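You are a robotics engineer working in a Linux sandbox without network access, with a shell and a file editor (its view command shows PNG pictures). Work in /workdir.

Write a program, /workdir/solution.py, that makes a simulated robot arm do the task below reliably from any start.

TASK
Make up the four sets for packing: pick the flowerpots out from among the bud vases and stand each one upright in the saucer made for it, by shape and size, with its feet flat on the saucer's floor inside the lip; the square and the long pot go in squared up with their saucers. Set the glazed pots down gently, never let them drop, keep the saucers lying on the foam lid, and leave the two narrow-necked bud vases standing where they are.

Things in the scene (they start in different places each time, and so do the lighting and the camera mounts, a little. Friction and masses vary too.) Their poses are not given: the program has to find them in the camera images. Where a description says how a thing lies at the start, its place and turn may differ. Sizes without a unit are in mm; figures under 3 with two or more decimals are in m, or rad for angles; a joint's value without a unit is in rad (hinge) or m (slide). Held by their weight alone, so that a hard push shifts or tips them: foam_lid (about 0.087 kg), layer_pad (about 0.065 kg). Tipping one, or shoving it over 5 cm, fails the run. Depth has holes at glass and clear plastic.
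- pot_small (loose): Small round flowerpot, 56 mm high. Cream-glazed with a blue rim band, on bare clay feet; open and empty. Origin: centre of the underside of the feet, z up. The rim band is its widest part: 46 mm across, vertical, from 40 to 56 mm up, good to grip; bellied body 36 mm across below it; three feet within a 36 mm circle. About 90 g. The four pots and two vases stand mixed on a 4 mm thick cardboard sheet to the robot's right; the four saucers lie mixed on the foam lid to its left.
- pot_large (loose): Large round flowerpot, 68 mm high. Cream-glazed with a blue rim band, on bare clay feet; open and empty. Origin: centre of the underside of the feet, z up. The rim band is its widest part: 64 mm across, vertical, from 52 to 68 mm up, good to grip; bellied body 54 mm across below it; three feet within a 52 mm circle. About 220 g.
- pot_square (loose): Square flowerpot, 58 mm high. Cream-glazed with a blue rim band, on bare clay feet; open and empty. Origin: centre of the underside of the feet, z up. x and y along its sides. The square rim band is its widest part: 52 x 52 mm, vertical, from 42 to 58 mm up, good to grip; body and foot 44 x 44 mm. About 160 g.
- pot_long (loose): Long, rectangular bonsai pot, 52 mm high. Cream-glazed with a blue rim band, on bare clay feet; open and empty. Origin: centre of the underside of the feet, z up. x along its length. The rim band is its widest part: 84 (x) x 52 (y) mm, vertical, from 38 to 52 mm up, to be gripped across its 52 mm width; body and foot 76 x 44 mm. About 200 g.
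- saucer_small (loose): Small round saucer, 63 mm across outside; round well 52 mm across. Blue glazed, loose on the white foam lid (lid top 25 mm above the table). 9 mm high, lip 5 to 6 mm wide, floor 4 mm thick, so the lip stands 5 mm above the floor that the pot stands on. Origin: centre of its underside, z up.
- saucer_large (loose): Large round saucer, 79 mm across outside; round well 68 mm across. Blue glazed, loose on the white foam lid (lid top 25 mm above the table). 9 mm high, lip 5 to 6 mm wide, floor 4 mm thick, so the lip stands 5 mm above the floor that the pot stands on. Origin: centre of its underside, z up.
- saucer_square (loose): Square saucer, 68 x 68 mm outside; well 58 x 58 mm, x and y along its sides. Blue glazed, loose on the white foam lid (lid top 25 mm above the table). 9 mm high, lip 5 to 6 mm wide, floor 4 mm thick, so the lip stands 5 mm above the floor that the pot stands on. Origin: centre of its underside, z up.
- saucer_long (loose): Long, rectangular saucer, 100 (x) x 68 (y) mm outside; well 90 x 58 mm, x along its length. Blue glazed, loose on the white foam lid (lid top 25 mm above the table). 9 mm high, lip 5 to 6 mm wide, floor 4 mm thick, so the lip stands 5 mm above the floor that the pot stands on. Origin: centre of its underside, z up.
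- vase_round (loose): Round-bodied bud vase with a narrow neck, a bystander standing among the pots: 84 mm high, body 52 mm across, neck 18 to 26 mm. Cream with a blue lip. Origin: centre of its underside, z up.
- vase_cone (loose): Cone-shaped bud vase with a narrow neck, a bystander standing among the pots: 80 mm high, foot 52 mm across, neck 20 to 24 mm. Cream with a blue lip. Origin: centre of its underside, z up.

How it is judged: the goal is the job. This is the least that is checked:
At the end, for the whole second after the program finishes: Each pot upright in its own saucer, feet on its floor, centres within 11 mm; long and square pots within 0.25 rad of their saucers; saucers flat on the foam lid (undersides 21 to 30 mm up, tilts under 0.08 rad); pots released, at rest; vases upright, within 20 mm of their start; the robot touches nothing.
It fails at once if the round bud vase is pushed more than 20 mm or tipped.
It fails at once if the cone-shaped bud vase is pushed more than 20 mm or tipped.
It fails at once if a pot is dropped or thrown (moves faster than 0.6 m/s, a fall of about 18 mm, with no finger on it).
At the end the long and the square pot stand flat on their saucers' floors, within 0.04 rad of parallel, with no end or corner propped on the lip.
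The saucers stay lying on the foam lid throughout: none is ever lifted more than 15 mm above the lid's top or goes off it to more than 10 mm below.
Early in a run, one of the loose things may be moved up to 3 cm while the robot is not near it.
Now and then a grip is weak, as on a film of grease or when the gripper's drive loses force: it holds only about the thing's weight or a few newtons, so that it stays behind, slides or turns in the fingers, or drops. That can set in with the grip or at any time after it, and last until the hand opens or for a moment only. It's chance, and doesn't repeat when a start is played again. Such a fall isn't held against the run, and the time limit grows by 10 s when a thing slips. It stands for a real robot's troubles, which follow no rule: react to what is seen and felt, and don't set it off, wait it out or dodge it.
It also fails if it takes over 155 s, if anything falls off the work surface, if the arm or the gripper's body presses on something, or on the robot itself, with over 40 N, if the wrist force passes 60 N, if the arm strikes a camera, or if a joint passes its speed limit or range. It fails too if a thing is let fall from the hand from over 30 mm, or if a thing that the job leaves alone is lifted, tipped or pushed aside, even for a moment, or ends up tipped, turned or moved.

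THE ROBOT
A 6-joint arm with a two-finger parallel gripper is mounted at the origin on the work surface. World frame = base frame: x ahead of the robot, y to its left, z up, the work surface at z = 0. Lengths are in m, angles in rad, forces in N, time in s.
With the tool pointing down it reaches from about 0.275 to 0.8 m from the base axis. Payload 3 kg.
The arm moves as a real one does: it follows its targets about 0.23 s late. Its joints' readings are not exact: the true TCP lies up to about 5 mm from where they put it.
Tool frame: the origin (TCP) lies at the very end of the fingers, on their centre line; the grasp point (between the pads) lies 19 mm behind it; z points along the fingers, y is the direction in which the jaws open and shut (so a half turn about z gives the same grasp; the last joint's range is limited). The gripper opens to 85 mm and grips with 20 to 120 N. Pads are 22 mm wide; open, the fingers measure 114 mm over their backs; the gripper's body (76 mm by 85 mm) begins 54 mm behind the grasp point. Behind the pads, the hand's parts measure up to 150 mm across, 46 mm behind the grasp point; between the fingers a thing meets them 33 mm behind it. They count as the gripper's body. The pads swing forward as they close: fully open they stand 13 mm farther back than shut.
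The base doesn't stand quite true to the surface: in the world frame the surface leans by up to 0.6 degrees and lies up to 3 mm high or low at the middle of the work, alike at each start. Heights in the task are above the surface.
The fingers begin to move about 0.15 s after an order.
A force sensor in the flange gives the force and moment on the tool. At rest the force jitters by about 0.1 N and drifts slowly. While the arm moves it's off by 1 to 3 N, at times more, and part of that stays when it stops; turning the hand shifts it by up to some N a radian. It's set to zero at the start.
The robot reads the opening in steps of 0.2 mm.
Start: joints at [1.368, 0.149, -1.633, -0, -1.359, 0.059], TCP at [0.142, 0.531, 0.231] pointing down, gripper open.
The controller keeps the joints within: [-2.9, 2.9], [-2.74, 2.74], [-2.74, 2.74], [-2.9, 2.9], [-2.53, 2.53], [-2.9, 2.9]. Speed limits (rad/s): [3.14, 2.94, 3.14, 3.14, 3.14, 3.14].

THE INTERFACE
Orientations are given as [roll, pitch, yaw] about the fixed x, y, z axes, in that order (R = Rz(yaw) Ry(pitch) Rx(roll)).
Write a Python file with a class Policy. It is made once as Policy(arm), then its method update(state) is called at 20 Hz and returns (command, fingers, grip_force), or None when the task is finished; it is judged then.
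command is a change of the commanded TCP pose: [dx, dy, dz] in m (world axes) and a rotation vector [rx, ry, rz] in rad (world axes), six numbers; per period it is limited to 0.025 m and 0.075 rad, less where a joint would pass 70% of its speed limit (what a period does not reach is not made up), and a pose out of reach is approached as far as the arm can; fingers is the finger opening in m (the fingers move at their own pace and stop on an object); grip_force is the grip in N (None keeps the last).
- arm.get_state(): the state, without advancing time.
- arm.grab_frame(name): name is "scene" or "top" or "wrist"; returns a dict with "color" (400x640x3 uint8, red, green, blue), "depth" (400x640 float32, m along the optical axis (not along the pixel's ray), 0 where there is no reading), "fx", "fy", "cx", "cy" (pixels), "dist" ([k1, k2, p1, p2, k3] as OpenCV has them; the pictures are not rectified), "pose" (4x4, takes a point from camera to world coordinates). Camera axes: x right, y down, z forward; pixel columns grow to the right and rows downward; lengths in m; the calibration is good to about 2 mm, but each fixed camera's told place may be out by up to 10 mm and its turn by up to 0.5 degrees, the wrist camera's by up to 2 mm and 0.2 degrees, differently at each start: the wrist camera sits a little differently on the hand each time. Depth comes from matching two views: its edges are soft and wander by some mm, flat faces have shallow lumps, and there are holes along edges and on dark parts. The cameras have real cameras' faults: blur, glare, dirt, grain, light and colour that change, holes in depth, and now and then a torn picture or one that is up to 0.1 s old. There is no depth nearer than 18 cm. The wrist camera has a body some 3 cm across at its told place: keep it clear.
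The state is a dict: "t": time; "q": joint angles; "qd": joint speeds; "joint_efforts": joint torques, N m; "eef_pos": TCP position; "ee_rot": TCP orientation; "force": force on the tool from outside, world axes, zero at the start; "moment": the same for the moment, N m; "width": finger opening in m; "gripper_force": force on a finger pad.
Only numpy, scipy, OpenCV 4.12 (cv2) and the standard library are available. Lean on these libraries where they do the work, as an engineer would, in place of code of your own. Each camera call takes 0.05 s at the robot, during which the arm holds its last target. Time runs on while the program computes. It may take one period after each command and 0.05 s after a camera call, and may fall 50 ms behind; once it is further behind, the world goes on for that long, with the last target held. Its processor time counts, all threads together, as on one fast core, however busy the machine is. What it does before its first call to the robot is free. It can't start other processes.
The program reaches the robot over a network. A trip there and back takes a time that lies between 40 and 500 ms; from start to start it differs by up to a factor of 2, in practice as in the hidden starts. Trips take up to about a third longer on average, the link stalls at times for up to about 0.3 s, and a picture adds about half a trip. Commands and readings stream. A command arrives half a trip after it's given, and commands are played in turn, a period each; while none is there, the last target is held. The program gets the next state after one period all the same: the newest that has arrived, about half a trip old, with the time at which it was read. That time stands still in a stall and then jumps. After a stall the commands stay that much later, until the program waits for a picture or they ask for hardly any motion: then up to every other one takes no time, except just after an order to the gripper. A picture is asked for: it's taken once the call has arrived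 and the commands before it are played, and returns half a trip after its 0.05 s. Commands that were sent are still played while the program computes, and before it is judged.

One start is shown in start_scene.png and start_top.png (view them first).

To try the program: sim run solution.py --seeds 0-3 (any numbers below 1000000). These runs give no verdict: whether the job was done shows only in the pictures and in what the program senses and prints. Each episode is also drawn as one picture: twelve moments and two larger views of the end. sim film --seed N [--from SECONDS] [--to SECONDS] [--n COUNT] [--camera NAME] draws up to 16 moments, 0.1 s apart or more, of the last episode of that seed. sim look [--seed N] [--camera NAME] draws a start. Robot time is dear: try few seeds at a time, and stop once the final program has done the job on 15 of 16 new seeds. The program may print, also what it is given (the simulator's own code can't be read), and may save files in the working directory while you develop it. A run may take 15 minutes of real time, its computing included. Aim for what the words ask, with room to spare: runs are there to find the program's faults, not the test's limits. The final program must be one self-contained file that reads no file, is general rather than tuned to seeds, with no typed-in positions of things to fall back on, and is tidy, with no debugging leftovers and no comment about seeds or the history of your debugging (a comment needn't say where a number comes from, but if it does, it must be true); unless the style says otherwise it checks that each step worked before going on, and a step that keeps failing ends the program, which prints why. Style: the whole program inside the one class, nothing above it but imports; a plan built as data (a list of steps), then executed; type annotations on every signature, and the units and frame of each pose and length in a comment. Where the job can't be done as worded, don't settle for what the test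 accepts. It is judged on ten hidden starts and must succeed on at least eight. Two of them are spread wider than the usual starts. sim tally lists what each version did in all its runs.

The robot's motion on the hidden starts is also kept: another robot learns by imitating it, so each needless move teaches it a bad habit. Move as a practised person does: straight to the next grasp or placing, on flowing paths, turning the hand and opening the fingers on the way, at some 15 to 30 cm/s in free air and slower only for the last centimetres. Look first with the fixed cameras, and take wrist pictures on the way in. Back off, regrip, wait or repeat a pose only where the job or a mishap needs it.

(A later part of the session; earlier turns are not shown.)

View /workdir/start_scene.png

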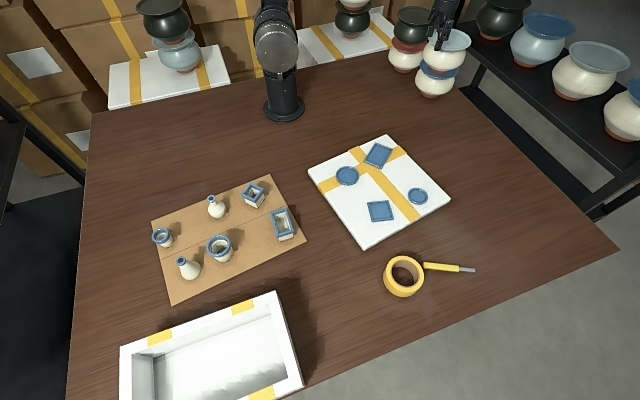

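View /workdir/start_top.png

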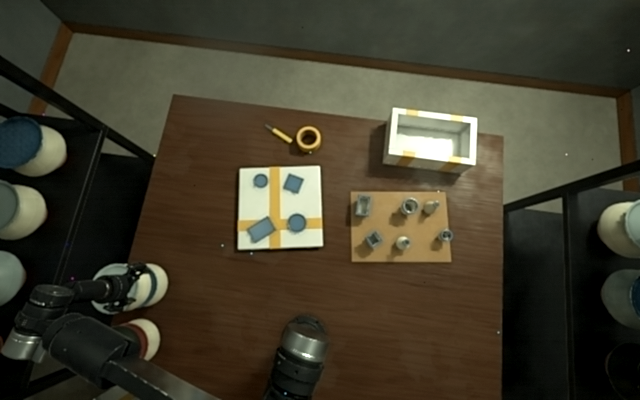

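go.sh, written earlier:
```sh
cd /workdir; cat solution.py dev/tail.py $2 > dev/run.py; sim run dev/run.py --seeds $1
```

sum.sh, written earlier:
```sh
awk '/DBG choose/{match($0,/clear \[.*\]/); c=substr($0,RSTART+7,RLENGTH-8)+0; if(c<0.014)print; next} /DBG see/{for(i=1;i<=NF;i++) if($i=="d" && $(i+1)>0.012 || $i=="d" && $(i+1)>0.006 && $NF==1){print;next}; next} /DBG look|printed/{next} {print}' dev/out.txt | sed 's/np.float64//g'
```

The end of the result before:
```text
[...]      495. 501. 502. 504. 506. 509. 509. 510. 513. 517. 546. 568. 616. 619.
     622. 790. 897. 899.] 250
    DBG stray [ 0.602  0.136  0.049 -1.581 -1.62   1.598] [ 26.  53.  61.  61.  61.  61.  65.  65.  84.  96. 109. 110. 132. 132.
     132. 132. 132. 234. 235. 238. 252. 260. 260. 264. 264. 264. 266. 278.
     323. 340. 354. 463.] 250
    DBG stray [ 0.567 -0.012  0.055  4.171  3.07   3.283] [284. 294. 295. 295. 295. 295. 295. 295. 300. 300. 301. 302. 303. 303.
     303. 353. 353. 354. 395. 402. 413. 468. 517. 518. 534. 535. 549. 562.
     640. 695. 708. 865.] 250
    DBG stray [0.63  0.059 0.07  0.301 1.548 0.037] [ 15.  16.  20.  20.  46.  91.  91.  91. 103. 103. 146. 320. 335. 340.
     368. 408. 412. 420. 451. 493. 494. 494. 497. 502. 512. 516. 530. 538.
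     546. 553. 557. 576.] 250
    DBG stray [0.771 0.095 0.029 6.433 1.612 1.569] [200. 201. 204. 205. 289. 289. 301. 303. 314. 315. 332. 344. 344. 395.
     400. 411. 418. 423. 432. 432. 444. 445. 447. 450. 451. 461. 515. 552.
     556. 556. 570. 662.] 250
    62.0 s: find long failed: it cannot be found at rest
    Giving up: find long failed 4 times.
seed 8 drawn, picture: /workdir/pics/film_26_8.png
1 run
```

```bash
cd /workdir && sim film --seed 8 --from 8.0 --to 9.5 --n 12 --camera scene; sim film --seed 8 --from 9.5 --to 19 --n 12 --camera wrist; ls -la dev/runs | head -5; ls -t pics | head -3
```

View /workdir/pics/film_26_8.png

```text
picture: /workdir/pics/part_0_8.png
picture: /workdir/pics/part_1_8.png
total 388360
drwxr-xr-x 2 agent agent     4096 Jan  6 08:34 .
drwxr-xr-x 4 agent agent     4096 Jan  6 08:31 ..
-rw-r--r-- 1 agent agent 32721341 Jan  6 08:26 10e72f2f.pkl
-rw-r--r-- 1 agent agent 67108864 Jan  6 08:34 1af56252.pkl
part_1_8.png
part_0_8.png
film_26_8.png
```

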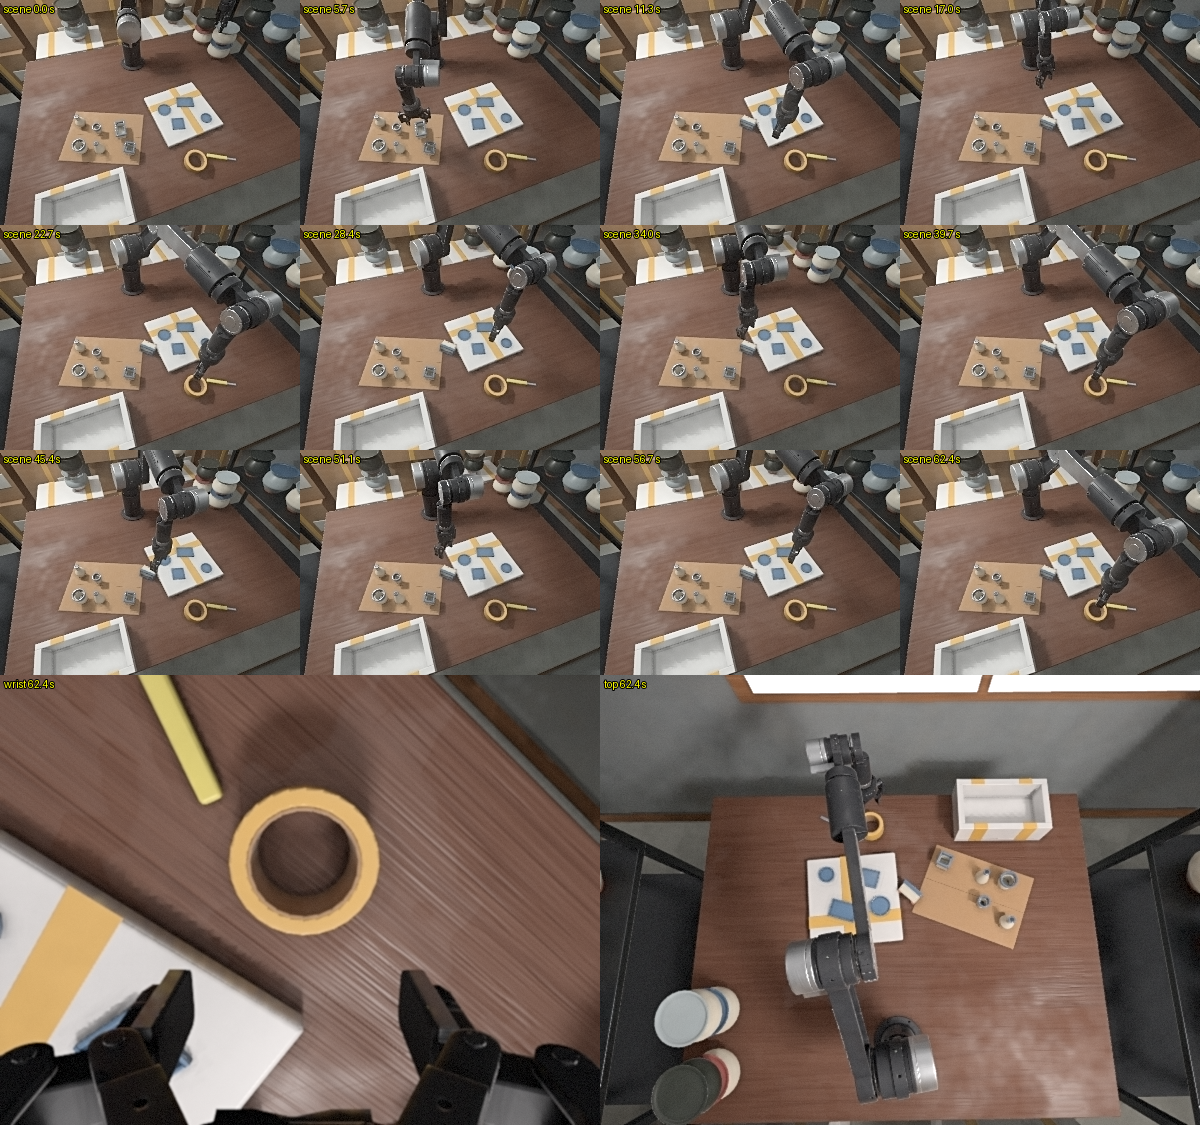

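View /workdir/pics/part_0_8.png

View /workdir/pics/part_1_8.png

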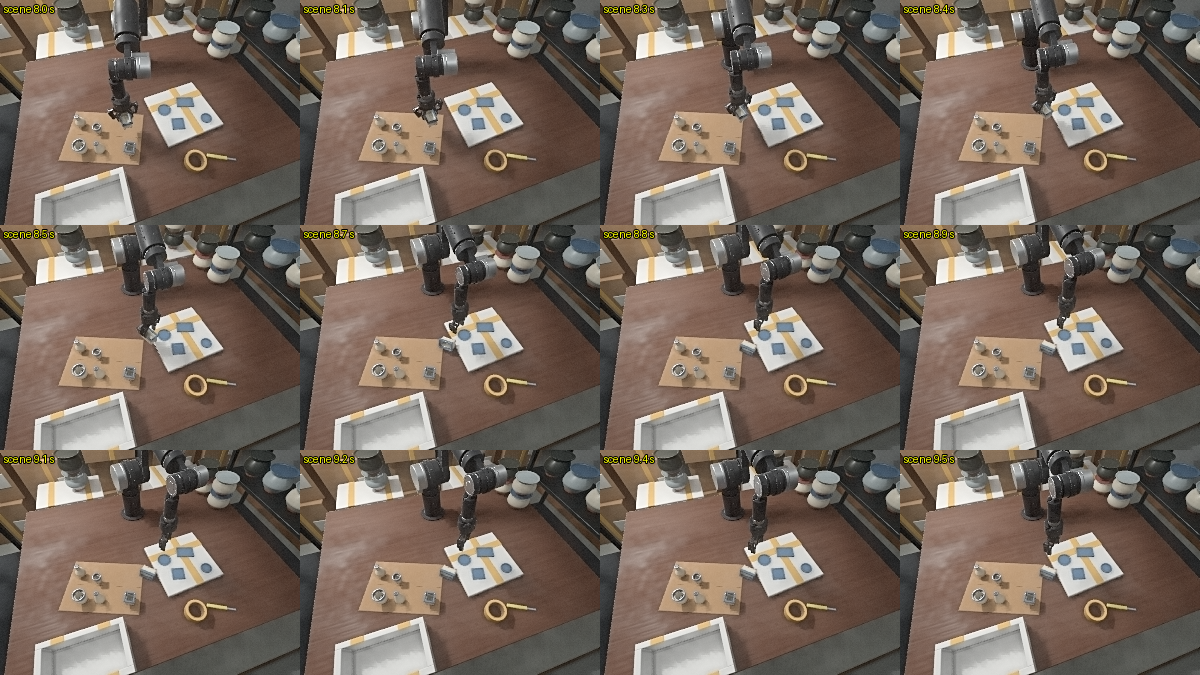

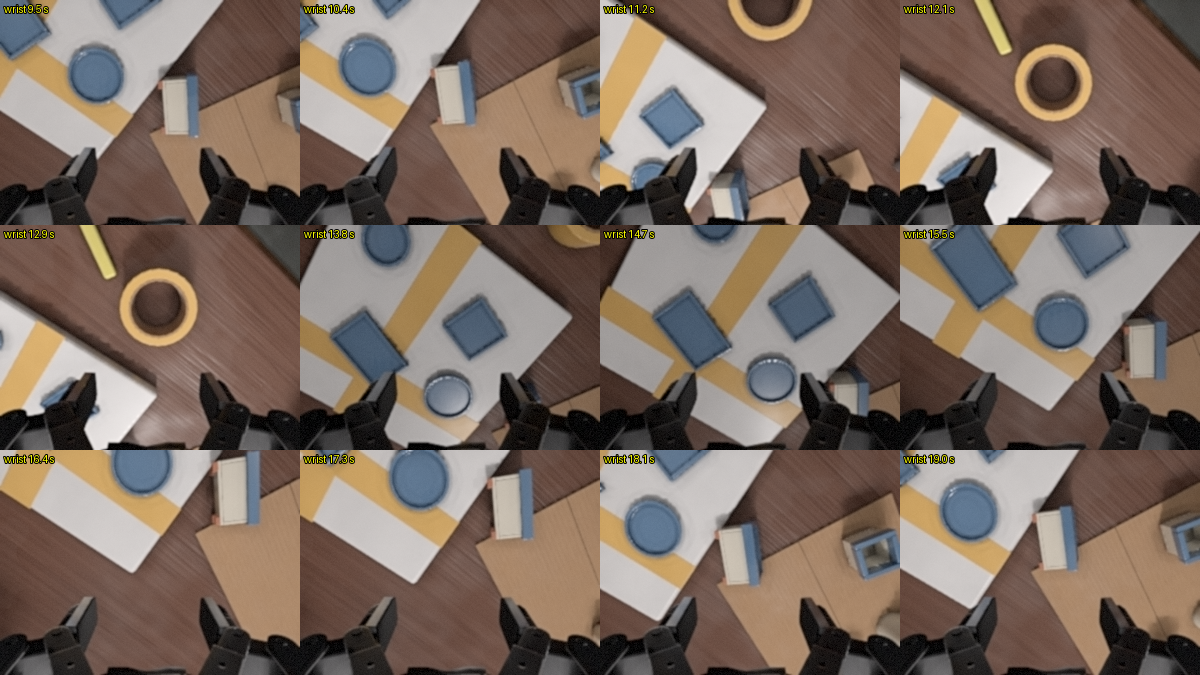

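```bash
cd /workdir && rm dev/runs/1af56252.pkl && python3 - <<'E'
s=open('solution.py').read()
def rep(a,b,n=1):
    global s
    assert s.count(a)>=1,a
    s=s.replace(a,b)
def cut(a,b,new):
    global s
    i=s.index(a);j=s.index(b,i) if b else len(s)
    s=s[:i]+new+s[j:]
rep("from scipy.spatial.transform","from scipy.spatial import KDTree\nfrom scipy.spatial.transform")
rep("""        self.fixtures = np.zeros((0, 3))       # cloud: tops of the tall things around the work
""","""        self.fixtures = np.zeros((0, 3))       # cloud: tops of the other things on the table
        self.ground = np.zeros((0, 3))         # cloud: what lies around a toppled pot
""")
cut("    def _find(self","    # ------------------------------------------------------------------ handling",'''    def _find(self, name: str) -> Iterator[None]:
        """Looks for a pot after a mishap and plans whatever it still needs."""
        key = "pot_" + name
        self.opening = self._wide(self.SHAPES[key])
        spot, previous = self.things[key].xy, None
        for attempt in range(7):
            if attempt == 0 or np.linalg.norm(spot - self.pose[:2]) > 0.05:
                yaw = np.clip(self.pose[3], self._azimuth(spot) - 2.0, self._azimuth(spot) + 2.0)
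                yield from self._fly(np.array([*spot, 0.17, yaw, 0.0]), max(0.17, self.pose[2]))
                yield from self._arrive(0.01)
            frame = self._grab("wrist")
            self._refresh(frame, [n for n, t in self.things.items() if n != key and np.linalg.norm(t.xy - spot) < 0.2])
            pot = self._fit_stray(frame, key, spot)
            if pot is None:
                spot, previous = self._spot_from_afar(key, spot), None
            elif previous is None or np.linalg.norm(self._grip_point(pot) - previous) > 0.003:
                previous = self._grip_point(pot)
                spot = previous[:2]
            else:
                break
            yield
        else:
            raise self.Failure("it cannot be found at rest")
        self.things[key] = pot
        remedy = ["stand_up"] * bool(pot.pitch) + ["pick", "place", "inspect"] * bool(self._fault(name))
        knocked = [n for n in self.SETS if n != name and all(step.name != n for step in self.plan) and self._fault(n)]
        self.plan = [self.Step(action, name) for action in remedy] + [self.Step("find", n) for n in knocked] + self.plan

    def _stand_up(self, name: str) -> Iterator[None]:
        """Takes a toppled pot with the hand leaning, and stands it where it first stood."""
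        key = "pot_" + name
        pot = self.things[key]
        if pot.pitch > 2.1:
            raise self.Failure("it lies upside down")
        home = replace(self.homes.get(name) or self._seat(name), shape=pot.shape._replace(symmetry=0.0))
        grasps = self._grasps(pot)
        costs = self._costs(grasps, key, self.pose)
        for i, grasp in enumerate(grasps):
            self.hold = self._in_hand(pot, grasp)
            costs[i] += self._costs(self._placings(home), key, grasp).min()
        goal = grasps[costs.argmin()]
        print("DBG standup", pot.xy.round(3), round(pot.base, 3), round(pot.yaw, 2), round(pot.pitch, 2), goal.round(3), costs.round(1), self._clearance(grasps, pot.shape, self._obstacles(key)).round(3))
        self.opening = self.FULL_OPENING
        yield from self._fly(goal, 0.17, gate=0.14, stop=goal[2] + 0.06, speed=0.2)
        yield from self._fly(goal, self.pose[2], speed=0.05)
        yield from self._grip(name)
        goal = self._choose(self._placings(home), key)
        cruise = max(self._route_top(goal, 0.15, key), 0.05) + 0.1
        yield from self._fly(goal, cruise, gate=cruise - 0.02, stop=goal[2] + 0.04, speed=0.2)
        yield from self._set_down(name, home)
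        self.things[key] = replace(home, shape=self.SHAPES[key], yaw=self.pose[3] + np.pi / 2 * self._too_wide(pot.shape), yaw_weight=0.0)
        self.ground = self.ground[:0]

''')
rep("""        self.last_held = self.pose[:2].copy()
""","")
rep("""        self.last_held = np.zeros(2)           # m, world frame: where a pot was last felt in the hand
""","")
rep("""            self.held = None
            self.last_held = self.state["eef_pos"][:2].copy()
""","""            self.things["pot_" + self.held] = replace(self.things["pot_" + self.held], xy=self.state["eef_pos"][:2])
            self.held = None
""")
rep("""            if abs(self.state["width"] - 2 * pot.shape.half_y) > 0.006:
""","""            if not -0.006 - 0.008 * self._too_wide(pot.shape) < self.state["width"] - 2 * pot.shape.half_y < 0.005:
""")
rep("""self.state["width"] < 2 * shape.half_y + 0.003 and""","""self.state["width"] < min(2 * shape.half_y + 0.003, 0.083) and""")
cut("    def _band_centre","    def _yaws",'''    def _too_wide(self, shape: Shape) -> bool:
        """Whether the rim band, as the pot lies, does not go between the fingers with room to spare."""
        return 2 * shape.half_y > self.FULL_OPENING - 0.008

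    def _grip_point(self, pot: Thing) -> np.ndarray:
        """The middle of a pot's rim band, or of its body if the band is too wide (m, world frame)."""
        along = 0.018 if self._too_wide(pot.shape) else pot.shape.height - self.BAND / 2
        return np.r_[pot.xy, pot.base] + Rotation.from_euler("ZY", [pot.yaw, pot.pitch]).apply([0, 0, along])

''')
rep("""            leans = np.unique(np.minimum(pot.pitch, [0.35, 0.5, 0.65, 0.8]))
""","""            leans = [pot.pitch - 1.35] if self._too_wide(pot.shape) else np.unique(np.minimum(pot.pitch, [0.45, 0.6, 0.8]))
""")
rep("""        depth = (0.010 if pot.pitch else 0.014) + setback  # m: from the middle of the band to the TCP
        poses[:, :3] = self._band_centre(pot)""","""        depth = (0.0 if self._too_wide(pot.shape) else 0.009 if pot.pitch else 0.014) + setback  # m: grip point to TCP
        poses[:, :3] = self._grip_point(pot)""")
cut("    def _placings","    def _choose",'''    def _placings(self, seat: Thing) -> np.ndarray:
        """The poses in which the held pot touches down at `seat`, as upright as the hand can lean."""
        pitch = np.clip(-self.hold[2], -self.MAX_LEAN, self.MAX_LEAN)
        base = seat.base + (seat.shape.half_x - seat.shape.inset) * abs(np.sin(pitch + self.hold[2]))
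        poses = np.array([[*seat.xy, base, yaw, pitch] for yaw in self._yaws(seat, seat.shape.symmetry)])
        poses[:, :3] -= self._hand_frame(poses).apply([self.hold[0], 0, self.hold[1]])
        return poses

''')
rep("    MAX_TRIES = 4","    MAX_LEAN = 1.15       # rad from upright: farther, and the hand's body meets the table\n    MAX_TRIES = 4")
cut("        levels = [(shape.half_x","        return Rotation.from_euler(\"ZY\", [thing.yaw",'''        heights = np.linspace(0, shape.height, 8)
        if shape.kind == "vase":
            flares = np.interp(heights, [0.035, 0.06], [0.014, 0.0])
        else:
            flares = np.where(heights < shape.height - self.BAND - 0.001, -0.005, 0.0)
        local = np.vstack([np.c_[ring * (shape.half_x + flare, shape.half_y + flare), np.full(len(ring), z)]
                           for flare, z in zip(flares, heights)])
''')
rep("np.vstack([self.fixtures] + [self._hull(thing) for name, thing in self.things.items()\n                                            if name","np.vstack([self.fixtures, self.ground] + [self._hull(thing) for name, thing in self.things.items()\n                                                         if name")
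cut("    @staticmethod\n    def _cloud","    def _plane",'''    @staticmethod
    def _cloud(frame: dict[str, Any], crisp: bool = False) -> np.ndarray:
        """A frame's cloud; if `crisp`, without the points that soft edges leave hanging in the air."""
        depth = np.ascontiguousarray(frame["points"][..., 2], np.float32)
        keep = depth > 0
        if crisp:
            keep &= cv2.morphologyEx(cv2.medianBlur(depth, 3), cv2.MORPH_GRADIENT, np.ones((3, 3))) < 0.028 * depth
        return frame["points"][keep] @ frame["pose"][:3, :3].T + frame["pose"][:3, 3]

''')
rep("""        places = corner + np.argwhere(tall) * cell
        self.fixtures = np.vstack([np.c_[places, top[tall] - down] for down in (0.0, 0.04)])
""","""        labels, _ = ndimage.label(top > 0.04, np.ones((3, 3)))
        solid = (labels > 0) & (np.bincount(labels.ravel())[labels] > 12)
        self.fixtures = self._apart(np.c_[corner + np.argwhere(solid) * cell, top[solid]], "", 0.028)
""")
rep("""            blob = self._unexplained(self._level(self._cloud(self._grab(camera))), key, fallback, 0.02)
            if len(blob) > 25:
                return blob[:, :2].mean(axis=0)
""","""            lump = self._lump(self._level(self._cloud(self._grab(camera), crisp=True)), key, fallback, 0.022)
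            if len(lump):
                return lump[:, :2].mean(axis=0)
""")
cut("    def _unexplained","        turn = Rotation.from_euler(\"ZYZ\", best.x",'''    # ------------------------------------------------------------------ a lost pot

    def _apart(self, cloud: np.ndarray, but: str, slack: float) -> np.ndarray:
        """The part of a cloud that is more than `slack` (m) beside every pot and vase but the one named."""
        for name, thing in self.things.items():
            if name != but and thing.shape.kind != "saucer":
                out = self._outline_distance(thing.shape, cloud[:, :2] - thing.xy, thing.yaw)
                cloud = cloud[out > slack + 0.014 * (thing.shape.kind == "vase")]
        return cloud

    def _lump(self, cloud: np.ndarray, key: str, near: np.ndarray, slack: float) -> np.ndarray:
        """The pot-sized lump in a cloud, nearest to `near` (xy), that no other known thing accounts for."""
        cloud = self._apart(cloud[(cloud[:, 2] > 0.012) & (cloud[:, 2] < 0.125)], key, slack)
        cloud = cloud[KDTree(self.fixtures[:, :2]).query(cloud[:, :2], distance_upper_bound=0.025)[0] > 0.025]
        if len(cloud) == 0:
            return cloud
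        corner, cell = cloud[:, :2].min(axis=0), 0.005
        cells = tuple(np.round((cloud[:, :2] - corner) / cell).astype(int).T)
        top = np.zeros(np.max(cells, axis=1) + 1)
        np.maximum.at(top, cells, cloud[:, 2])
        high = top > self.LID_TOP + 0.014  # above the saucers
        labels, count = ndimage.label(ndimage.binary_dilation(high, iterations=2))
        lumps = [cloud[labels[cells] == label] for label in range(1, count + 1) if (high & (labels == label)).sum() >= 14]
        lumps = [lump for lump in lumps if np.ptp(lump[:, :2], axis=0).max() < 0.16]
        distances = [np.linalg.norm(lump[:, :2].mean(axis=0) - near) for lump in lumps]
        return lumps[np.argmin(distances)] if lumps else cloud[:0]

    def _unseen_share(self, frame: dict[str, Any], cloud: np.ndarray) -> float:
        """The share of a cloud that lies where a wrist picture shows empty air."""
        points = (cloud - frame["pose"][:3, 3]) @ frame["pose"][:3, :3]
        pixels = cv2.projectPoints(points, np.zeros(3), np.zeros(3), self._matrix(frame), np.asarray(frame["dist"], float))[0]
        nearest = cv2.erode(cv2.medianBlur(frame["depth"], 3), np.ones((5, 5)))
        depths = ndimage.map_coordinates(nearest, pixels[:, 0, ::-1].T, order=0)
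        return float(np.clip((depths - points[:, 2] - 0.001) / 0.004, 0, 1).mean())

    def _fit_stray(self, frame: dict[str, Any], key: str, near: np.ndarray) -> Optional[Thing]:
        """A pot anywhere in a wrist picture, upright or toppled."""
        shape = self.SHAPES[key]
        cloud = self._cloud(frame, crisp=True)
        lump = self._lump(cloud, key, near, 0.005)
        if len(lump) < 100:
            return None
        top = np.percentile(lump[:, 2], 98)
        middle = lump[lump[:, 2] > top - 0.02, :2].mean(axis=0)
        upright = self._fit(self._cloud(frame), self.Thing(shape, middle, top - shape.height), 0.035, 0.6)
        self.ground = self.ground[:0]
        if upright is not None:
            return upright
        lump = lump[lump[:, 2] > min(top - 0.015, self.LID_TOP + 0.012)]
        lump = lump[self.rng.integers(len(lump), size=250)]
        centre = np.array([0, 0, shape.height / 2])  # m, the pot's own frame, like the hull
        hull = self._hull(self.Thing(shape, np.zeros(2), 0.0))

        def distances(pose: np.ndarray, points: np.ndarray = lump) -> np.ndarray:
            """In mm, for the pot's centre (m) and its yaw, pitch and spin (rad), world frame."""
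            return 1000 * self._shell_distance(shape, Rotation.from_euler("ZYZ", pose[3:]).inv().apply(points - pose[:3]) + centre)

        fits = [least_squares(distances, [*middle, top - shape.half_y, yaw, pitch, spin], loss="cauchy", f_scale=1.5,
                              x_scale=[0.003] * 3 + [0.1] * 3, ftol=1e-3, max_nfev=20)
                for yaw in np.arange(8) * np.pi / 4 for pitch in (0.6, 1.5)
                for spin in np.arange(0, shape.symmetry or 0.01, np.pi / 2)]
        for fit in fits:
            placed = Rotation.from_euler("ZYZ", fit.x[3:]).apply(hull - centre) + fit.x[:3]
            fit.cost = fit.cost / len(lump) + 5 * self._unseen_share(frame, placed)
        best = min(fits, key=attrgetter("cost"))
        print("DBG stray", best.x.round(3), [(round(f.cost, 2), *f.x[3:5].round(1)) for f in sorted(fits, key=attrgetter("cost"))[:7]])
        if best.cost > 1.0:
            return None
        cloud = cloud[np.linalg.norm(cloud[:, :2] - middle, axis=1) < 0.1][::6]
        self.ground = cloud[distances(best.x, cloud) > 6]
''')
rep("""            matrix = np.array([[frame["fx"], 0, frame["cx"]], [0, frame["fy"], frame["cy"]], [0, 0, 1]])
""","")
rep("cv2.undistortPoints(pixels, matrix,","cv2.undistortPoints(pixels, self._matrix(frame),")
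rep("""    @staticmethod
    def _cloud(""","""    @staticmethod
    def _matrix(frame: dict[str, Any]) -> np.ndarray:
        return np.array([[frame["fx"], 0, frame["cx"]], [0, frame["fy"], frame["cy"]], [0, 0, 1]])

    @staticmethod
    def _cloud(""")
open('solution.py','w').write(s)
s=open('dev/tail.py').read()
s=s.replace("_pk.dump((s._a.fr,s._log),open('/workdir/dev/runs/%s.pkl'%s._id,'wb'))","""_pk.dump((s._a.fr[:30],s._log),open('/workdir/dev/runs/%s.pkl'%s._id,'wb'))
        for k in range(30,len(s._a.fr),30): _pk.dump(s._a.fr[k:k+30],open('/workdir/dev/runs/%s.more%03d'%(s._id,k),'wb'))""")
s=s.replace("g['things']=","g['T']=_pk.dumps(({k:dict(vars(t),shape=tuple(t.shape)) for k,t in s.pol.things.items()},s.pol.fixtures)); g['plan']=[tuple(x) for x in s.pol.plan]; g['things']=")
open('dev/tail.py','w').write(s)
open('dev/u.py','a').write('''
def load(r):
    fr,log=pickle.load(open('dev/runs/%s.pkl'%r,'rb'))
    for p in sorted(glob.glob('dev/runs/%s.more*'%r)): fr+=pickle.load(open(p,'rb'))
    return fr,log
''')
s=open('dev/show.py').read().replace("pickle.load(open('dev/runs/%s.pkl'%sys.argv[1],'rb'))","load(sys.argv[1])");open('dev/show.py','w').write(s)
E
python3 dev/t5.py | head -3; sh dev/go.sh 8-9 dev/drop.py > dev/out.txt; sh dev/sum.sh
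```

```text
DBG look {'pot_small': 0.41, 'pot_large': 0.47, 'pot_square': 0.43, 'pot_long': 0.43, 'vase_a': 0.52, 'vase_b': 0.49}
dev/runs/10e72f2f.pkl
DBG hold square [ 0.     -0.0325  0.    ] [-0.0014 -0.0321  0.0001] [np.float64(1.52), np.float64(1.52)] 101 185 120
seed 8: ran (45.93 s, 6.78 s of it while the program computed)
  peaks (forces smoothed over 0.04 s; joint_speed as a share of its limit): {'wrist_N': 14.88, 'joint_speed': 0.2}
    ID bbcf2f7e
    DBG saucers [0.53, 0.55, 0.82, 0.72]
    DBG saucers [0.53, 0.87, 0.82, 0.76]
    DBG saucers [0.53, 0.87, 0.82, 0.84]
    DROP long 9.275 [0.469 0.164 0.119]
    DBG hold long [-0.     -0.0264 -0.    ] [ 0.0006 -0.0263 -0.0149] [(1.2), (1.2)] 83 200 138
    9.7 s: place long failed: it slipped out of the fingers
    DBG fault long off 0.0402 skew 0.224 tilt 0.049 dz -0.0011 score 0.89 0.47
    DBG hold long [-0.0005 -0.0264  0.    ] [-0.0026 -0.0261  0.0352] [(1.54), (1.54)] 86 200 120
    DBG touch long above 0.0015 cmd -0.0012 [-1.  -0.9 -1.3 -1.6  3.1] 28.76892238855362
    DBG fault long off 0.0010 skew 0.002 tilt 0.002 dz 0.0002 score 0.92 0.40
    DROP small 22.0083 [ 0.527 -0.14   0.127]
    22.5 s: place small failed: it slipped out of the fingers
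    DBG stray [ 0.555 -0.057  0.026  4.719  1.566  2.136] [((1.4), (4.7), (1.6)), ((1.41), (4.7), (1.6)), ((1.41), (-1.6), (1.6)), ((1.42), (4.7), (1.6)), ((1.43), (4.7), (1.6)), ((2.19), (1.6), (1.9)), ((2.28), (1.6), (1.9))]
    DBG stray [ 0.554 -0.058  0.026  4.709  1.588  1.477] [((1.17), (4.7), (1.6)), ((1.17), (4.7), (1.6)), ((1.17), (4.7), (1.6)), ((1.25), (4.7), (1.6)), ((2.63), (1.6), (1.9)), ((2.72), (1.6), (1.9)), ((2.75), (1.6), (1.9))]
    DBG stray [  0.555  -0.057   0.026   4.698   1.58  -18.035] [((1.29), (4.7), (1.6)), ((1.32), (4.7), (1.6)), ((1.33), (4.7), (1.6)), ((1.64), (-1.5), (1.5)), ((2.59), (1.7), (1.9)), ((2.63), (1.7), (1.9)), ((2.91), (1.7), (1.9))]
    DBG stray [ 0.554 -0.059  0.026  4.715  1.562 -0.157] [((1.2), (4.7), (1.6)), ((1.21), (4.7), (1.6)), ((1.22), (4.7), (1.6)), ((1.28), (4.7), (1.6)), ((1.3), (4.7), (1.6)), ((2.69), (1.6), (1.9)), ((2.71), (1.6), (1.9))]
    DBG stray [  0.554  -0.057   0.026  -1.584   1.573 -20.561] [((1.2), (-1.6), (1.6)), ((1.2), (4.7), (1.6)), ((1.21), (4.7), (1.6)), ((1.22), (4.7), (1.6)), ((2.45), (1.7), (1.9)), ((2.46), (1.7), (1.9)), ((2.47), (1.7), (1.9))]
    DBG stray [  0.554  -0.058   0.026   4.716   1.567 -20.816] [((1.16), (4.7), (1.6)), ((1.18), (4.7), (1.6)), ((1.18), (4.7), (1.6)), ((1.21), (4.7), (1.6)), ((1.22), (4.7), (1.6)), ((2.63), (1.6), (1.9)), ((2.65), (1.6), (1.9))]
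    DBG stray [ 5.540e-01 -5.900e-02  2.600e-02 -1.570e+00  1.573e+00  3.099e+01] [((1.17), (-1.6), (1.6)), ((1.2), (4.7), (1.6)), ((1.23), (4.7), (1.6)), ((1.24), (4.7), (1.6)), ((1.25), (4.7), (1.6)), ((1.93), (4.8), (1.6)), ((2.51), (1.6), (1.9))]
    28.6 s: find small failed: it cannot be found at rest
    DBG stray [ 0.555 -0.057  0.026  4.708  1.571 -1.113] [((1.25), (4.7), (1.6)), ((1.25), (4.7), (1.6)), ((1.27), (4.7), (1.6)), ((2.53), (1.6), (1.9)), ((2.58), (1.6), (1.9)), ((2.6), (1.6), (1.9)), ((3.06), (6.4), (0.2))]
    DBG stray [ 0.554 -0.058  0.026  4.708  1.577  3.518] [((1.19), (4.7), (1.6)), ((1.19), (4.7), (1.6)), ((1.21), (4.7), (1.6)), ((1.24), (-1.6), (1.6)), ((1.53), (4.6), (1.6)), ((2.42), (1.7), (1.9)), ((2.42), (1.7), (1.9))]
    DBG stray [ 5.5500e-01 -5.8000e-02  2.6000e-02  4.7030e+00  1.5770e+00  6.1562e+01] [((1.24), (4.7), (1.6)), ((1.27), (4.7), (1.6)), ((1.28), (4.7), (1.6)), ((1.28), (4.7), (1.6)), ((1.5), (4.7), (1.6)), ((2.51), (1.6), (1.9)), ((2.52), (1.6), (1.9))]
    DBG stray [ 5.5500e-01 -5.7000e-02  2.6000e-02  4.7120e+00  1.5790e+00 -2.7283e+01] [((0.98), (4.7), (1.6)), ((1.01), (4.7), (1.6)), ((1.02), (4.7), (1.6)), ((1.06), (-1.6), (1.6)), ((2.47), (1.7), (1.9)), ((2.5), (1.7), (1.9)), ((2.51), (1.7), (1.9))]
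    DBG stray [ 0.554 -0.058  0.026 -1.581  1.561 -3.29 ] [((1.13), (-1.6), (1.6)), ((1.14), (4.7), (1.6)), ((1.17), (4.7), (1.6)), ((1.19), (4.7), (1.6)), ((1.19), (4.7), (1.6)), ((2.45), (1.6), (1.9)), ((2.46), (1.6), (1.9))]
    DBG stray [ 5.5400e-01 -5.9000e-02  2.6000e-02  4.7310e+00  1.5780e+00  7.7525e+01] [((1.24), (4.7), (1.6)), ((1.25), (4.7), (1.6)), ((1.25), (4.7), (1.6)), ((1.28), (-1.6), (1.6)), ((1.3), (4.7), (1.6)), ((1.3), (4.7), (1.6)), ((2.61), (1.7), (1.9))]
    DBG stray [ 0.554 -0.058  0.026 -1.569  1.572 13.969] [((1.04), (-1.6), (1.6)), ((1.04), (4.7), (1.6)), ((1.08), (4.7), (1.6)), ((1.09), (4.7), (1.6)), ((1.46), (4.7), (1.5)), ((2.48), (1.6), (1.9)), ((2.52), (1.6), (1.9))]
    33.7 s: find small failed: it cannot be found at rest
    DBG stray [ 0.555 -0.057  0.026  4.72   1.581  0.086] [((1.23), (4.7), (1.6)), ((1.29), (4.7), (1.6)), ((1.31), (4.7), (1.6)), ((2.38), (1.6), (1.9)), ((2.39), (1.6), (1.9)), ((2.4), (1.6), (1.9)), ((2.41), (1.6), (1.9))]
    DBG stray [ 0.554 -0.058  0.026  4.706  1.574 -0.214] [((1.06), (4.7), (1.6)), ((1.06), (4.7), (1.6)), ((1.07), (4.7), (1.6)), ((1.07), (4.7), (1.6)), ((1.11), (4.7), (1.6)), ((1.18), (-1.6), (1.6)), ((2.47), (1.7), (1.9))]
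    DBG stray [ 0.554 -0.057  0.026  4.709  1.571  0.221] [((1.14), (4.7), (1.6)), ((1.14), (4.7), (1.6)), ((1.17), (4.7), (1.6)), ((2.45), (1.6), (1.9)), ((2.48), (1.6), (1.9)), ((2.5), (1.6), (1.9)), ((2.79), (1.6), (1.9))]
    DBG stray [ 0.554 -0.057  0.026  4.694  1.573  1.639] [((1.17), (4.7), (1.6)), ((1.17), (4.7), (1.6)), ((1.2), (4.7), (1.6)), ((1.2), (4.7), (1.6)), ((2.59), (1.6), (1.9)), ((2.61), (1.6), (1.9)), ((2.64), (1.6), (1.9))]
    DBG stray [ 0.554 -0.057  0.026  4.696  1.576 19.568] [((1.14), (4.7), (1.6)), ((1.15), (4.7), (1.6)), ((1.16), (4.7), (1.6)), ((1.18), (4.7), (1.6)), ((2.52), (1.6), (1.9)), ((2.52), (1.6), (1.9)), ((2.53), (1.6), (1.9))]
    DBG stray [ 0.555 -0.057  0.026  4.716  1.561  2.439] [((1.16), (4.7), (1.6)), ((1.18), (4.7), (1.6)), ((1.19), (4.7), (1.6)), ((1.2), (4.7), (1.6)), ((2.46), (1.6), (1.9)), ((2.49), (1.6), (1.9)), ((2.54), (1.6), (1.9))]
    DBG stray [ 0.554 -0.059  0.026  4.705  1.56  -6.008] [((1.09), (4.7), (1.6)), ((1.09), (4.7), (1.6)), ((1.2), (4.7), (1.6)), ((1.23), (4.7), (1.6)), ((2.42), (1.6), (1.9)), ((2.46), (1.6), (1.9)), ((2.5), (1.6), (1.9))]
    39.0 s: find small failed: it cannot be found at rest
    DBG stray [ 0.555 -0.057  0.026  4.694  1.565 -1.214] [((1.37), (4.7), (1.6)), ((1.4), (4.7), (1.6)), ((1.4), (4.7), (1.6)), ((1.4), (4.7), (1.6)), ((2.28), (1.6), (1.9)), ((2.3), (1.6), (1.9)), ((2.34), (4.4), (1.5))]
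    DBG stray [ 0.554 -0.058  0.026  4.723  1.578  1.279] [((1.14), (4.7), (1.6)), ((1.15), (4.7), (1.6)), ((1.16), (4.7), (1.6)), ((1.25), (4.7), (1.6)), ((2.52), (1.7), (1.9)), ((2.54), (1.7), (1.9)), ((2.88), (1.7), (1.9))]
    DBG stray [ 0.555 -0.058  0.026  4.698  1.563  0.524] [((1.21), (4.7), (1.6)), ((1.22), (4.7), (1.6)), ((1.22), (4.7), (1.6)), ((1.58), (4.7), (1.5)), ((2.54), (1.7), (1.9)), ((2.55), (1.7), (1.9)), ((2.82), (1.7), (1.9))]
    DBG stray [ 0.554 -0.057  0.026  4.718  1.575  6.532] [((1.09), (4.7), (1.6)), ((1.09), (4.7), (1.6)), ((1.14), (4.7), (1.6)), ((1.16), (4.7), (1.6)), ((1.23), (4.7), (1.6)), ((2.51), (1.7), (1.9)), ((2.51), (1.7), (1.9))]
    DBG stray [ 0.554 -0.057  0.026  4.71   1.571  1.963] [((1.2), (4.7), (1.6)), ((1.23), (4.7), (1.6)), ((1.23), (4.7), (1.6)), ((1.27), (4.7), (1.6)), ((1.32), (4.7), (1.6)), ((2.38), (1.6), (1.9)), ((2.44), (1.6), (1.9))]
    DBG stray [ 5.5400e-01 -5.8000e-02  2.6000e-02  4.7200e+00  1.5900e+00 -4.2747e+01] [((1.15), (4.7), (1.6)), ((1.17), (4.7), (1.6)), ((1.18), (4.7), (1.6)), ((1.19), (4.7), (1.6)), ((2.53), (1.7), (1.8)), ((2.53), (1.7), (1.9)), ((2.54), (1.7), (1.9))]
    DBG stray [ 0.555 -0.059  0.026  4.72   1.56  -0.723] [((1.12), (4.7), (1.6)), ((1.12), (4.7), (1.6)), ((1.14), (4.7), (1.6)), ((2.63), (1.6), (1.9)), ((2.68), (1.6), (1.9)), ((2.7), (1.6), (1.9)), ((3.07), (3.0), (-0.3))]
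    44.5 s: find small failed: it cannot be found at rest
    Giving up: find small failed 4 times.
seed 9: ran (25.51 s, 4.59 s of it while the program computed)
  peaks (forces smoothed over 0.04 s; joint_speed as a share of its limit): {'wrist_N': 13.78, 'joint_speed': 0.23}
    ID 31de319c
    DBG saucers [0.86, 0.76, 0.81, 0.72]
    DROP small 6.575 [ 0.501 -0.012  0.145]
    6.8 s: place small failed: it slipped out of the fingers
    DBG stray [0.471 0.109 0.026 2.887 1.591 2.52 ] [((1.12), (2.9), (1.6)), ((1.15), (2.9), (1.6)), ((1.22), (2.9), (1.6)), ((2.53), (6.0), (1.9)), ((2.54), (-0.3), (1.9)), ((2.56), (-0.3), (1.9)), ((2.59), (6.0), (1.9))]
    DBG stray [  0.471   0.109   0.026   2.874   1.58  -12.844] [((1.29), (2.9), (1.6)), ((1.3), (2.9), (1.6)), ((1.3), (2.9), (1.6)), ((1.43), (2.9), (1.6)), ((1.51), (2.9), (1.6)), ((2.56), (-0.3), (1.9)), ((2.57), (6.0), (1.9))]
    DBG stray [0.471 0.11  0.026 2.897 1.586 0.215] [((1.3), (2.9), (1.6)), ((1.31), (2.9), (1.6)), ((1.33), (2.9), (1.6)), ((1.47), (2.9), (1.6)), ((1.52), (2.9), (1.6)), ((2.51), (6.0), (1.9)), ((2.56), (-0.3), (1.9))]
    DBG stray [ 0.47   0.11   0.026  2.895  1.582 -0.551] [((1.16), (2.9), (1.6)), ((1.17), (2.9), (1.6)), ((1.24), (2.9), (1.6)), ((1.24), (2.9), (1.6)), ((1.57), (2.9), (1.6)), ((2.5), (-0.3), (1.9)), ((2.51), (-0.3), (1.9))]
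    DBG stray [ 4.72000e-01  1.09000e-01  2.60000e-02  2.90200e+00  1.57400e+00
     -2.49718e+02] [((1.32), (2.9), (1.6)), ((1.33), (2.9), (1.6)), ((1.37), (2.9), (1.6)), ((1.41), (2.9), (1.6)), ((2.44), (6.0), (1.9)), ((2.5), (6.0), (1.9)), ((2.51), (-0.3), (1.9))]
    DBG stray [ 4.7200e-01  1.0900e-01  2.6000e-02  2.9070e+00  1.5720e+00 -4.8161e+01] [((1.46), (2.9), (1.6)), ((1.48), (2.9), (1.6)), ((1.49), (2.9), (1.6)), ((1.51), (2.9), (1.6)), ((2.51), (-0.3), (1.9)), ((2.53), (-0.3), (1.9)), ((2.54), (6.0), (1.9))]
    DBG stray [0.471 0.109 0.025 2.91  1.593 3.413] [((1.18), (2.9), (1.6)), ((1.26), (2.9), (1.6)), ((1.32), (2.9), (1.6)), ((1.36), (2.9), (1.6)), ((2.65), (6.0), (1.9)), ((2.66), (2.9), (-1.9)), ((2.67), (-0.3), (1.9))]
    12.4 s: find small failed: it cannot be found at rest
    DBG stray [ 0.47   0.109  0.026  2.894  1.577 -1.438] [((1.19), (2.9), (1.6)), ((1.25), (2.9), (1.6)), ((1.28), (2.9), (1.6)), ((1.28), (2.9), (1.6)), ((2.63), (-0.3), (1.9)), ((2.69), (6.0), (1.9)), ((2.71), (-0.3), (1.9))]
    DBG stray [ 0.471  0.11   0.026  2.884  1.573 -0.905] [((1.35), (2.9), (1.6)), ((1.36), (2.9), (1.6)), ((1.38), (2.9), (1.6)), ((1.39), (2.9), (1.6)), ((2.57), (-0.3), (1.9)), ((2.61), (6.0), (1.9)), ((2.66), (5.8), (1.7))]
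    DBG stray [ 0.471  0.109  0.026  2.903  1.572 -0.08 ] [((1.31), (2.9), (1.6)), ((1.35), (2.9), (1.6)), ((1.37), (2.9), (1.6)), ((1.39), (2.9), (1.6)), ((2.61), (-0.3), (1.9)), ((2.63), (6.0), (1.9)), ((2.65), (-0.3), (1.9))]
    DBG stray [0.472 0.109 0.026 2.899 1.567 3.591] [((1.39), (2.9), (1.6)), ((1.4), (2.9), (1.6)), ((1.45), (2.9), (1.6)), ((1.45), (2.9), (1.6)), ((2.49), (6.0), (1.9)), ((2.58), (-0.3), (1.9)), ((3.01), (4.8), (1.5))]
    DBG stray [0.471 0.109 0.026 2.891 1.59  1.552] [((1.21), (2.9), (1.6)), ((1.24), (2.9), (1.6)), ((1.25), (2.9), (1.6)), ((2.53), (5.9), (1.9)), ((2.54), (-0.4), (1.9)), ((2.56), (5.9), (1.9)), ((2.98), (4.8), (-0.2))]
    DBG stray [ 0.472  0.11   0.026  2.895  1.583 -1.76 ] [((1.44), (2.9), (1.6)), ((1.44), (2.9), (1.6)), ((1.45), (2.9), (1.6)), ((1.46), (2.9), (1.6)), ((2.59), (6.0), (1.9)), ((2.62), (6.0), (1.9)), ((2.65), (-0.3), (1.9))]
    DBG stray [ 0.471  0.11   0.026  2.894  1.596 18.757] [((1.32), (2.9), (1.6)), ((1.37), (2.9), (1.6)), ((1.4), (2.9), (1.6)), ((1.51), (2.9), (1.6)), ((2.37), (-0.3), (1.9)), ((2.4), (-0.3), (1.9)), ((2.56), (6.0), (1.9))]
    16.3 s: find small failed: it cannot be found at rest
    DBG stray [0.47  0.11  0.026 2.865 1.59  3.504] [((1.23), (2.9), (1.6)), ((1.34), (2.9), (1.6)), ((1.36), (2.9), (1.6)), ((1.37), (2.9), (1.6)), ((2.47), (-0.3), (1.9)), ((2.49), (5.9), (1.8)), ((2.54), (-0.3), (1.9))]
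    DBG stray [  0.472   0.109   0.026   2.9     1.595 -20.94 ] [((1.41), (2.9), (1.6)), ((1.46), (2.9), (1.6)), ((1.49), (2.9), (1.6)), ((1.5), (2.9), (1.6)), ((2.58), (-0.3), (1.9)), ((2.59), (6.0), (1.9)), ((2.6), (-0.3), (1.9))]
    DBG stray [ 0.471  0.109  0.026  2.883  1.586 -1.906] [((1.2), (2.9), (1.6)), ((1.2), (2.9), (1.6)), ((1.31), (-0.3), (-1.6)), ((1.33), (2.9), (1.6)), ((2.62), (-0.3), (1.9)), ((2.63), (6.0), (1.9)), ((2.66), (-0.3), (1.9))]
    DBG stray [ 0.472  0.109  0.026  2.903  1.573 -7.93 ] [((1.47), (2.9), (1.6)), ((1.49), (2.9), (1.6)), ((1.52), (2.9), (1.6)), ((1.56), (2.9), (1.6)), ((2.49), (-0.3), (1.9)), ((2.49), (6.0), (1.9)), ((2.51), (-0.3), (1.9))]
    DBG stray [0.471 0.109 0.026 2.907 1.579 2.534] [((1.33), (2.9), (1.6)), ((1.38), (2.9), (1.6)), ((1.41), (2.9), (1.6)), ((1.41), (2.9), (1.6)), ((1.46), (2.9), (1.5)), ((1.73), (2.7), (1.7)), ((2.48), (6.0), (1.9))]
    DBG stray [ 0.472  0.109  0.026  2.876  1.584 -0.2  ] [((1.47), (2.9), (1.6)), ((1.52), (2.9), (1.6)), ((1.53), (2.9), (1.6)), ((2.61), (-0.3), (1.9)), ((2.62), (6.0), (1.9)), ((2.86), (2.5), (1.8)), ((2.98), (-0.1), (-0.0))]
    DBG stray [ 0.47   0.11   0.026  2.91   1.58  -1.071] [((1.33), (2.9), (1.6)), ((1.36), (2.9), (1.6)), ((1.4), (2.9), (1.6)), ((1.45), (2.9), (1.6)), ((2.52), (-0.2), (1.9)), ((2.57), (-0.2), (1.9)), ((2.63), (6.1), (1.9))]
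    20.3 s: find small failed: it cannot be found at rest
    DBG stray [ 0.471  0.109  0.026  2.891  1.575 -0.94 ] [((1.37), (2.9), (1.6)), ((1.42), (2.9), (1.6)), ((1.47), (2.9), (1.6)), ((1.48), (2.9), (1.6)), ((2.61), (6.0), (1.9)), ((2.62), (6.0), (1.9)), ((2.63), (-0.3), (1.9))]
    DBG stray [ 0.471  0.109  0.026  2.91   1.565 11.01 ] [((1.18), (2.9), (1.6)), ((1.18), (2.9), (1.6)), ((1.24), (2.9), (1.6)), ((1.25), (2.9), (1.6)), ((1.25), (2.9), (1.6)), ((2.59), (-0.3), (1.9)), ((2.6), (6.0), (1.9))]
    DBG stray [0.471 0.109 0.026 2.898 1.554 6.819] [((1.31), (2.9), (1.6)), ((1.33), (2.9), (1.6)), ((1.34), (2.9), (1.6)), ((2.46), (-0.3), (1.9)), ((2.48), (-0.3), (1.9)), ((2.49), (6.0), (1.9)), ((2.98), (1.1), (0.1))]
    DBG stray [  0.472   0.109   0.026   2.889   1.587 -17.072] [((1.37), (2.9), (1.6)), ((1.39), (2.9), (1.6)), ((1.45), (2.9), (1.6)), ((1.49), (2.9), (1.6)), ((2.54), (-0.3), (1.9)), ((2.55), (-0.3), (1.9)), ((2.57), (6.0), (1.9))]
    DBG stray [ 0.471  0.109  0.026  2.898  1.561 -0.249] [((1.14), (2.9), (1.6)), ((1.2), (2.9), (1.6)), ((1.21), (2.9), (1.6)), ((1.22), (2.9), (1.6)), ((1.23), (2.9), (1.6)), ((2.56), (6.0), (1.9)), ((2.58), (-0.3), (1.9))]
    DBG stray [ 0.471  0.109  0.026  2.888  1.583 15.833] [((1.19), (2.9), (1.6)), ((1.2), (2.9), (1.6)), ((1.23), (2.9), (1.6)), ((1.24), (2.9), (1.6)), ((1.24), (2.9), (1.6)), ((2.32), (6.0), (1.8)), ((2.58), (-0.3), (1.9))]
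    DBG stray [4.7100e-01 1.0900e-01 2.6000e-02 2.8770e+00 1.5830e+00 8.1511e+02] [((1.19), (2.9), (1.6)), ((1.21), (2.9), (1.6)), ((1.36), (2.9), (1.6)), ((1.5), (2.9), (1.6)), ((2.44), (5.9), (1.9)), ((2.46), (-0.3), (1.9)), ((2.47), (6.0), (1.9))]
    24.2 s: find small failed: it cannot be found at rest
    Giving up: find small failed 4 times.
seed 8 drawn, picture: /workdir/pics/film_28_8.png
seed 9 drawn, picture: /workdir/pics/film_28_9.png
2 run
Exception ignored on flushing sys.stdout:
BrokenPipeError: [Errno 32] Broken pipe
```

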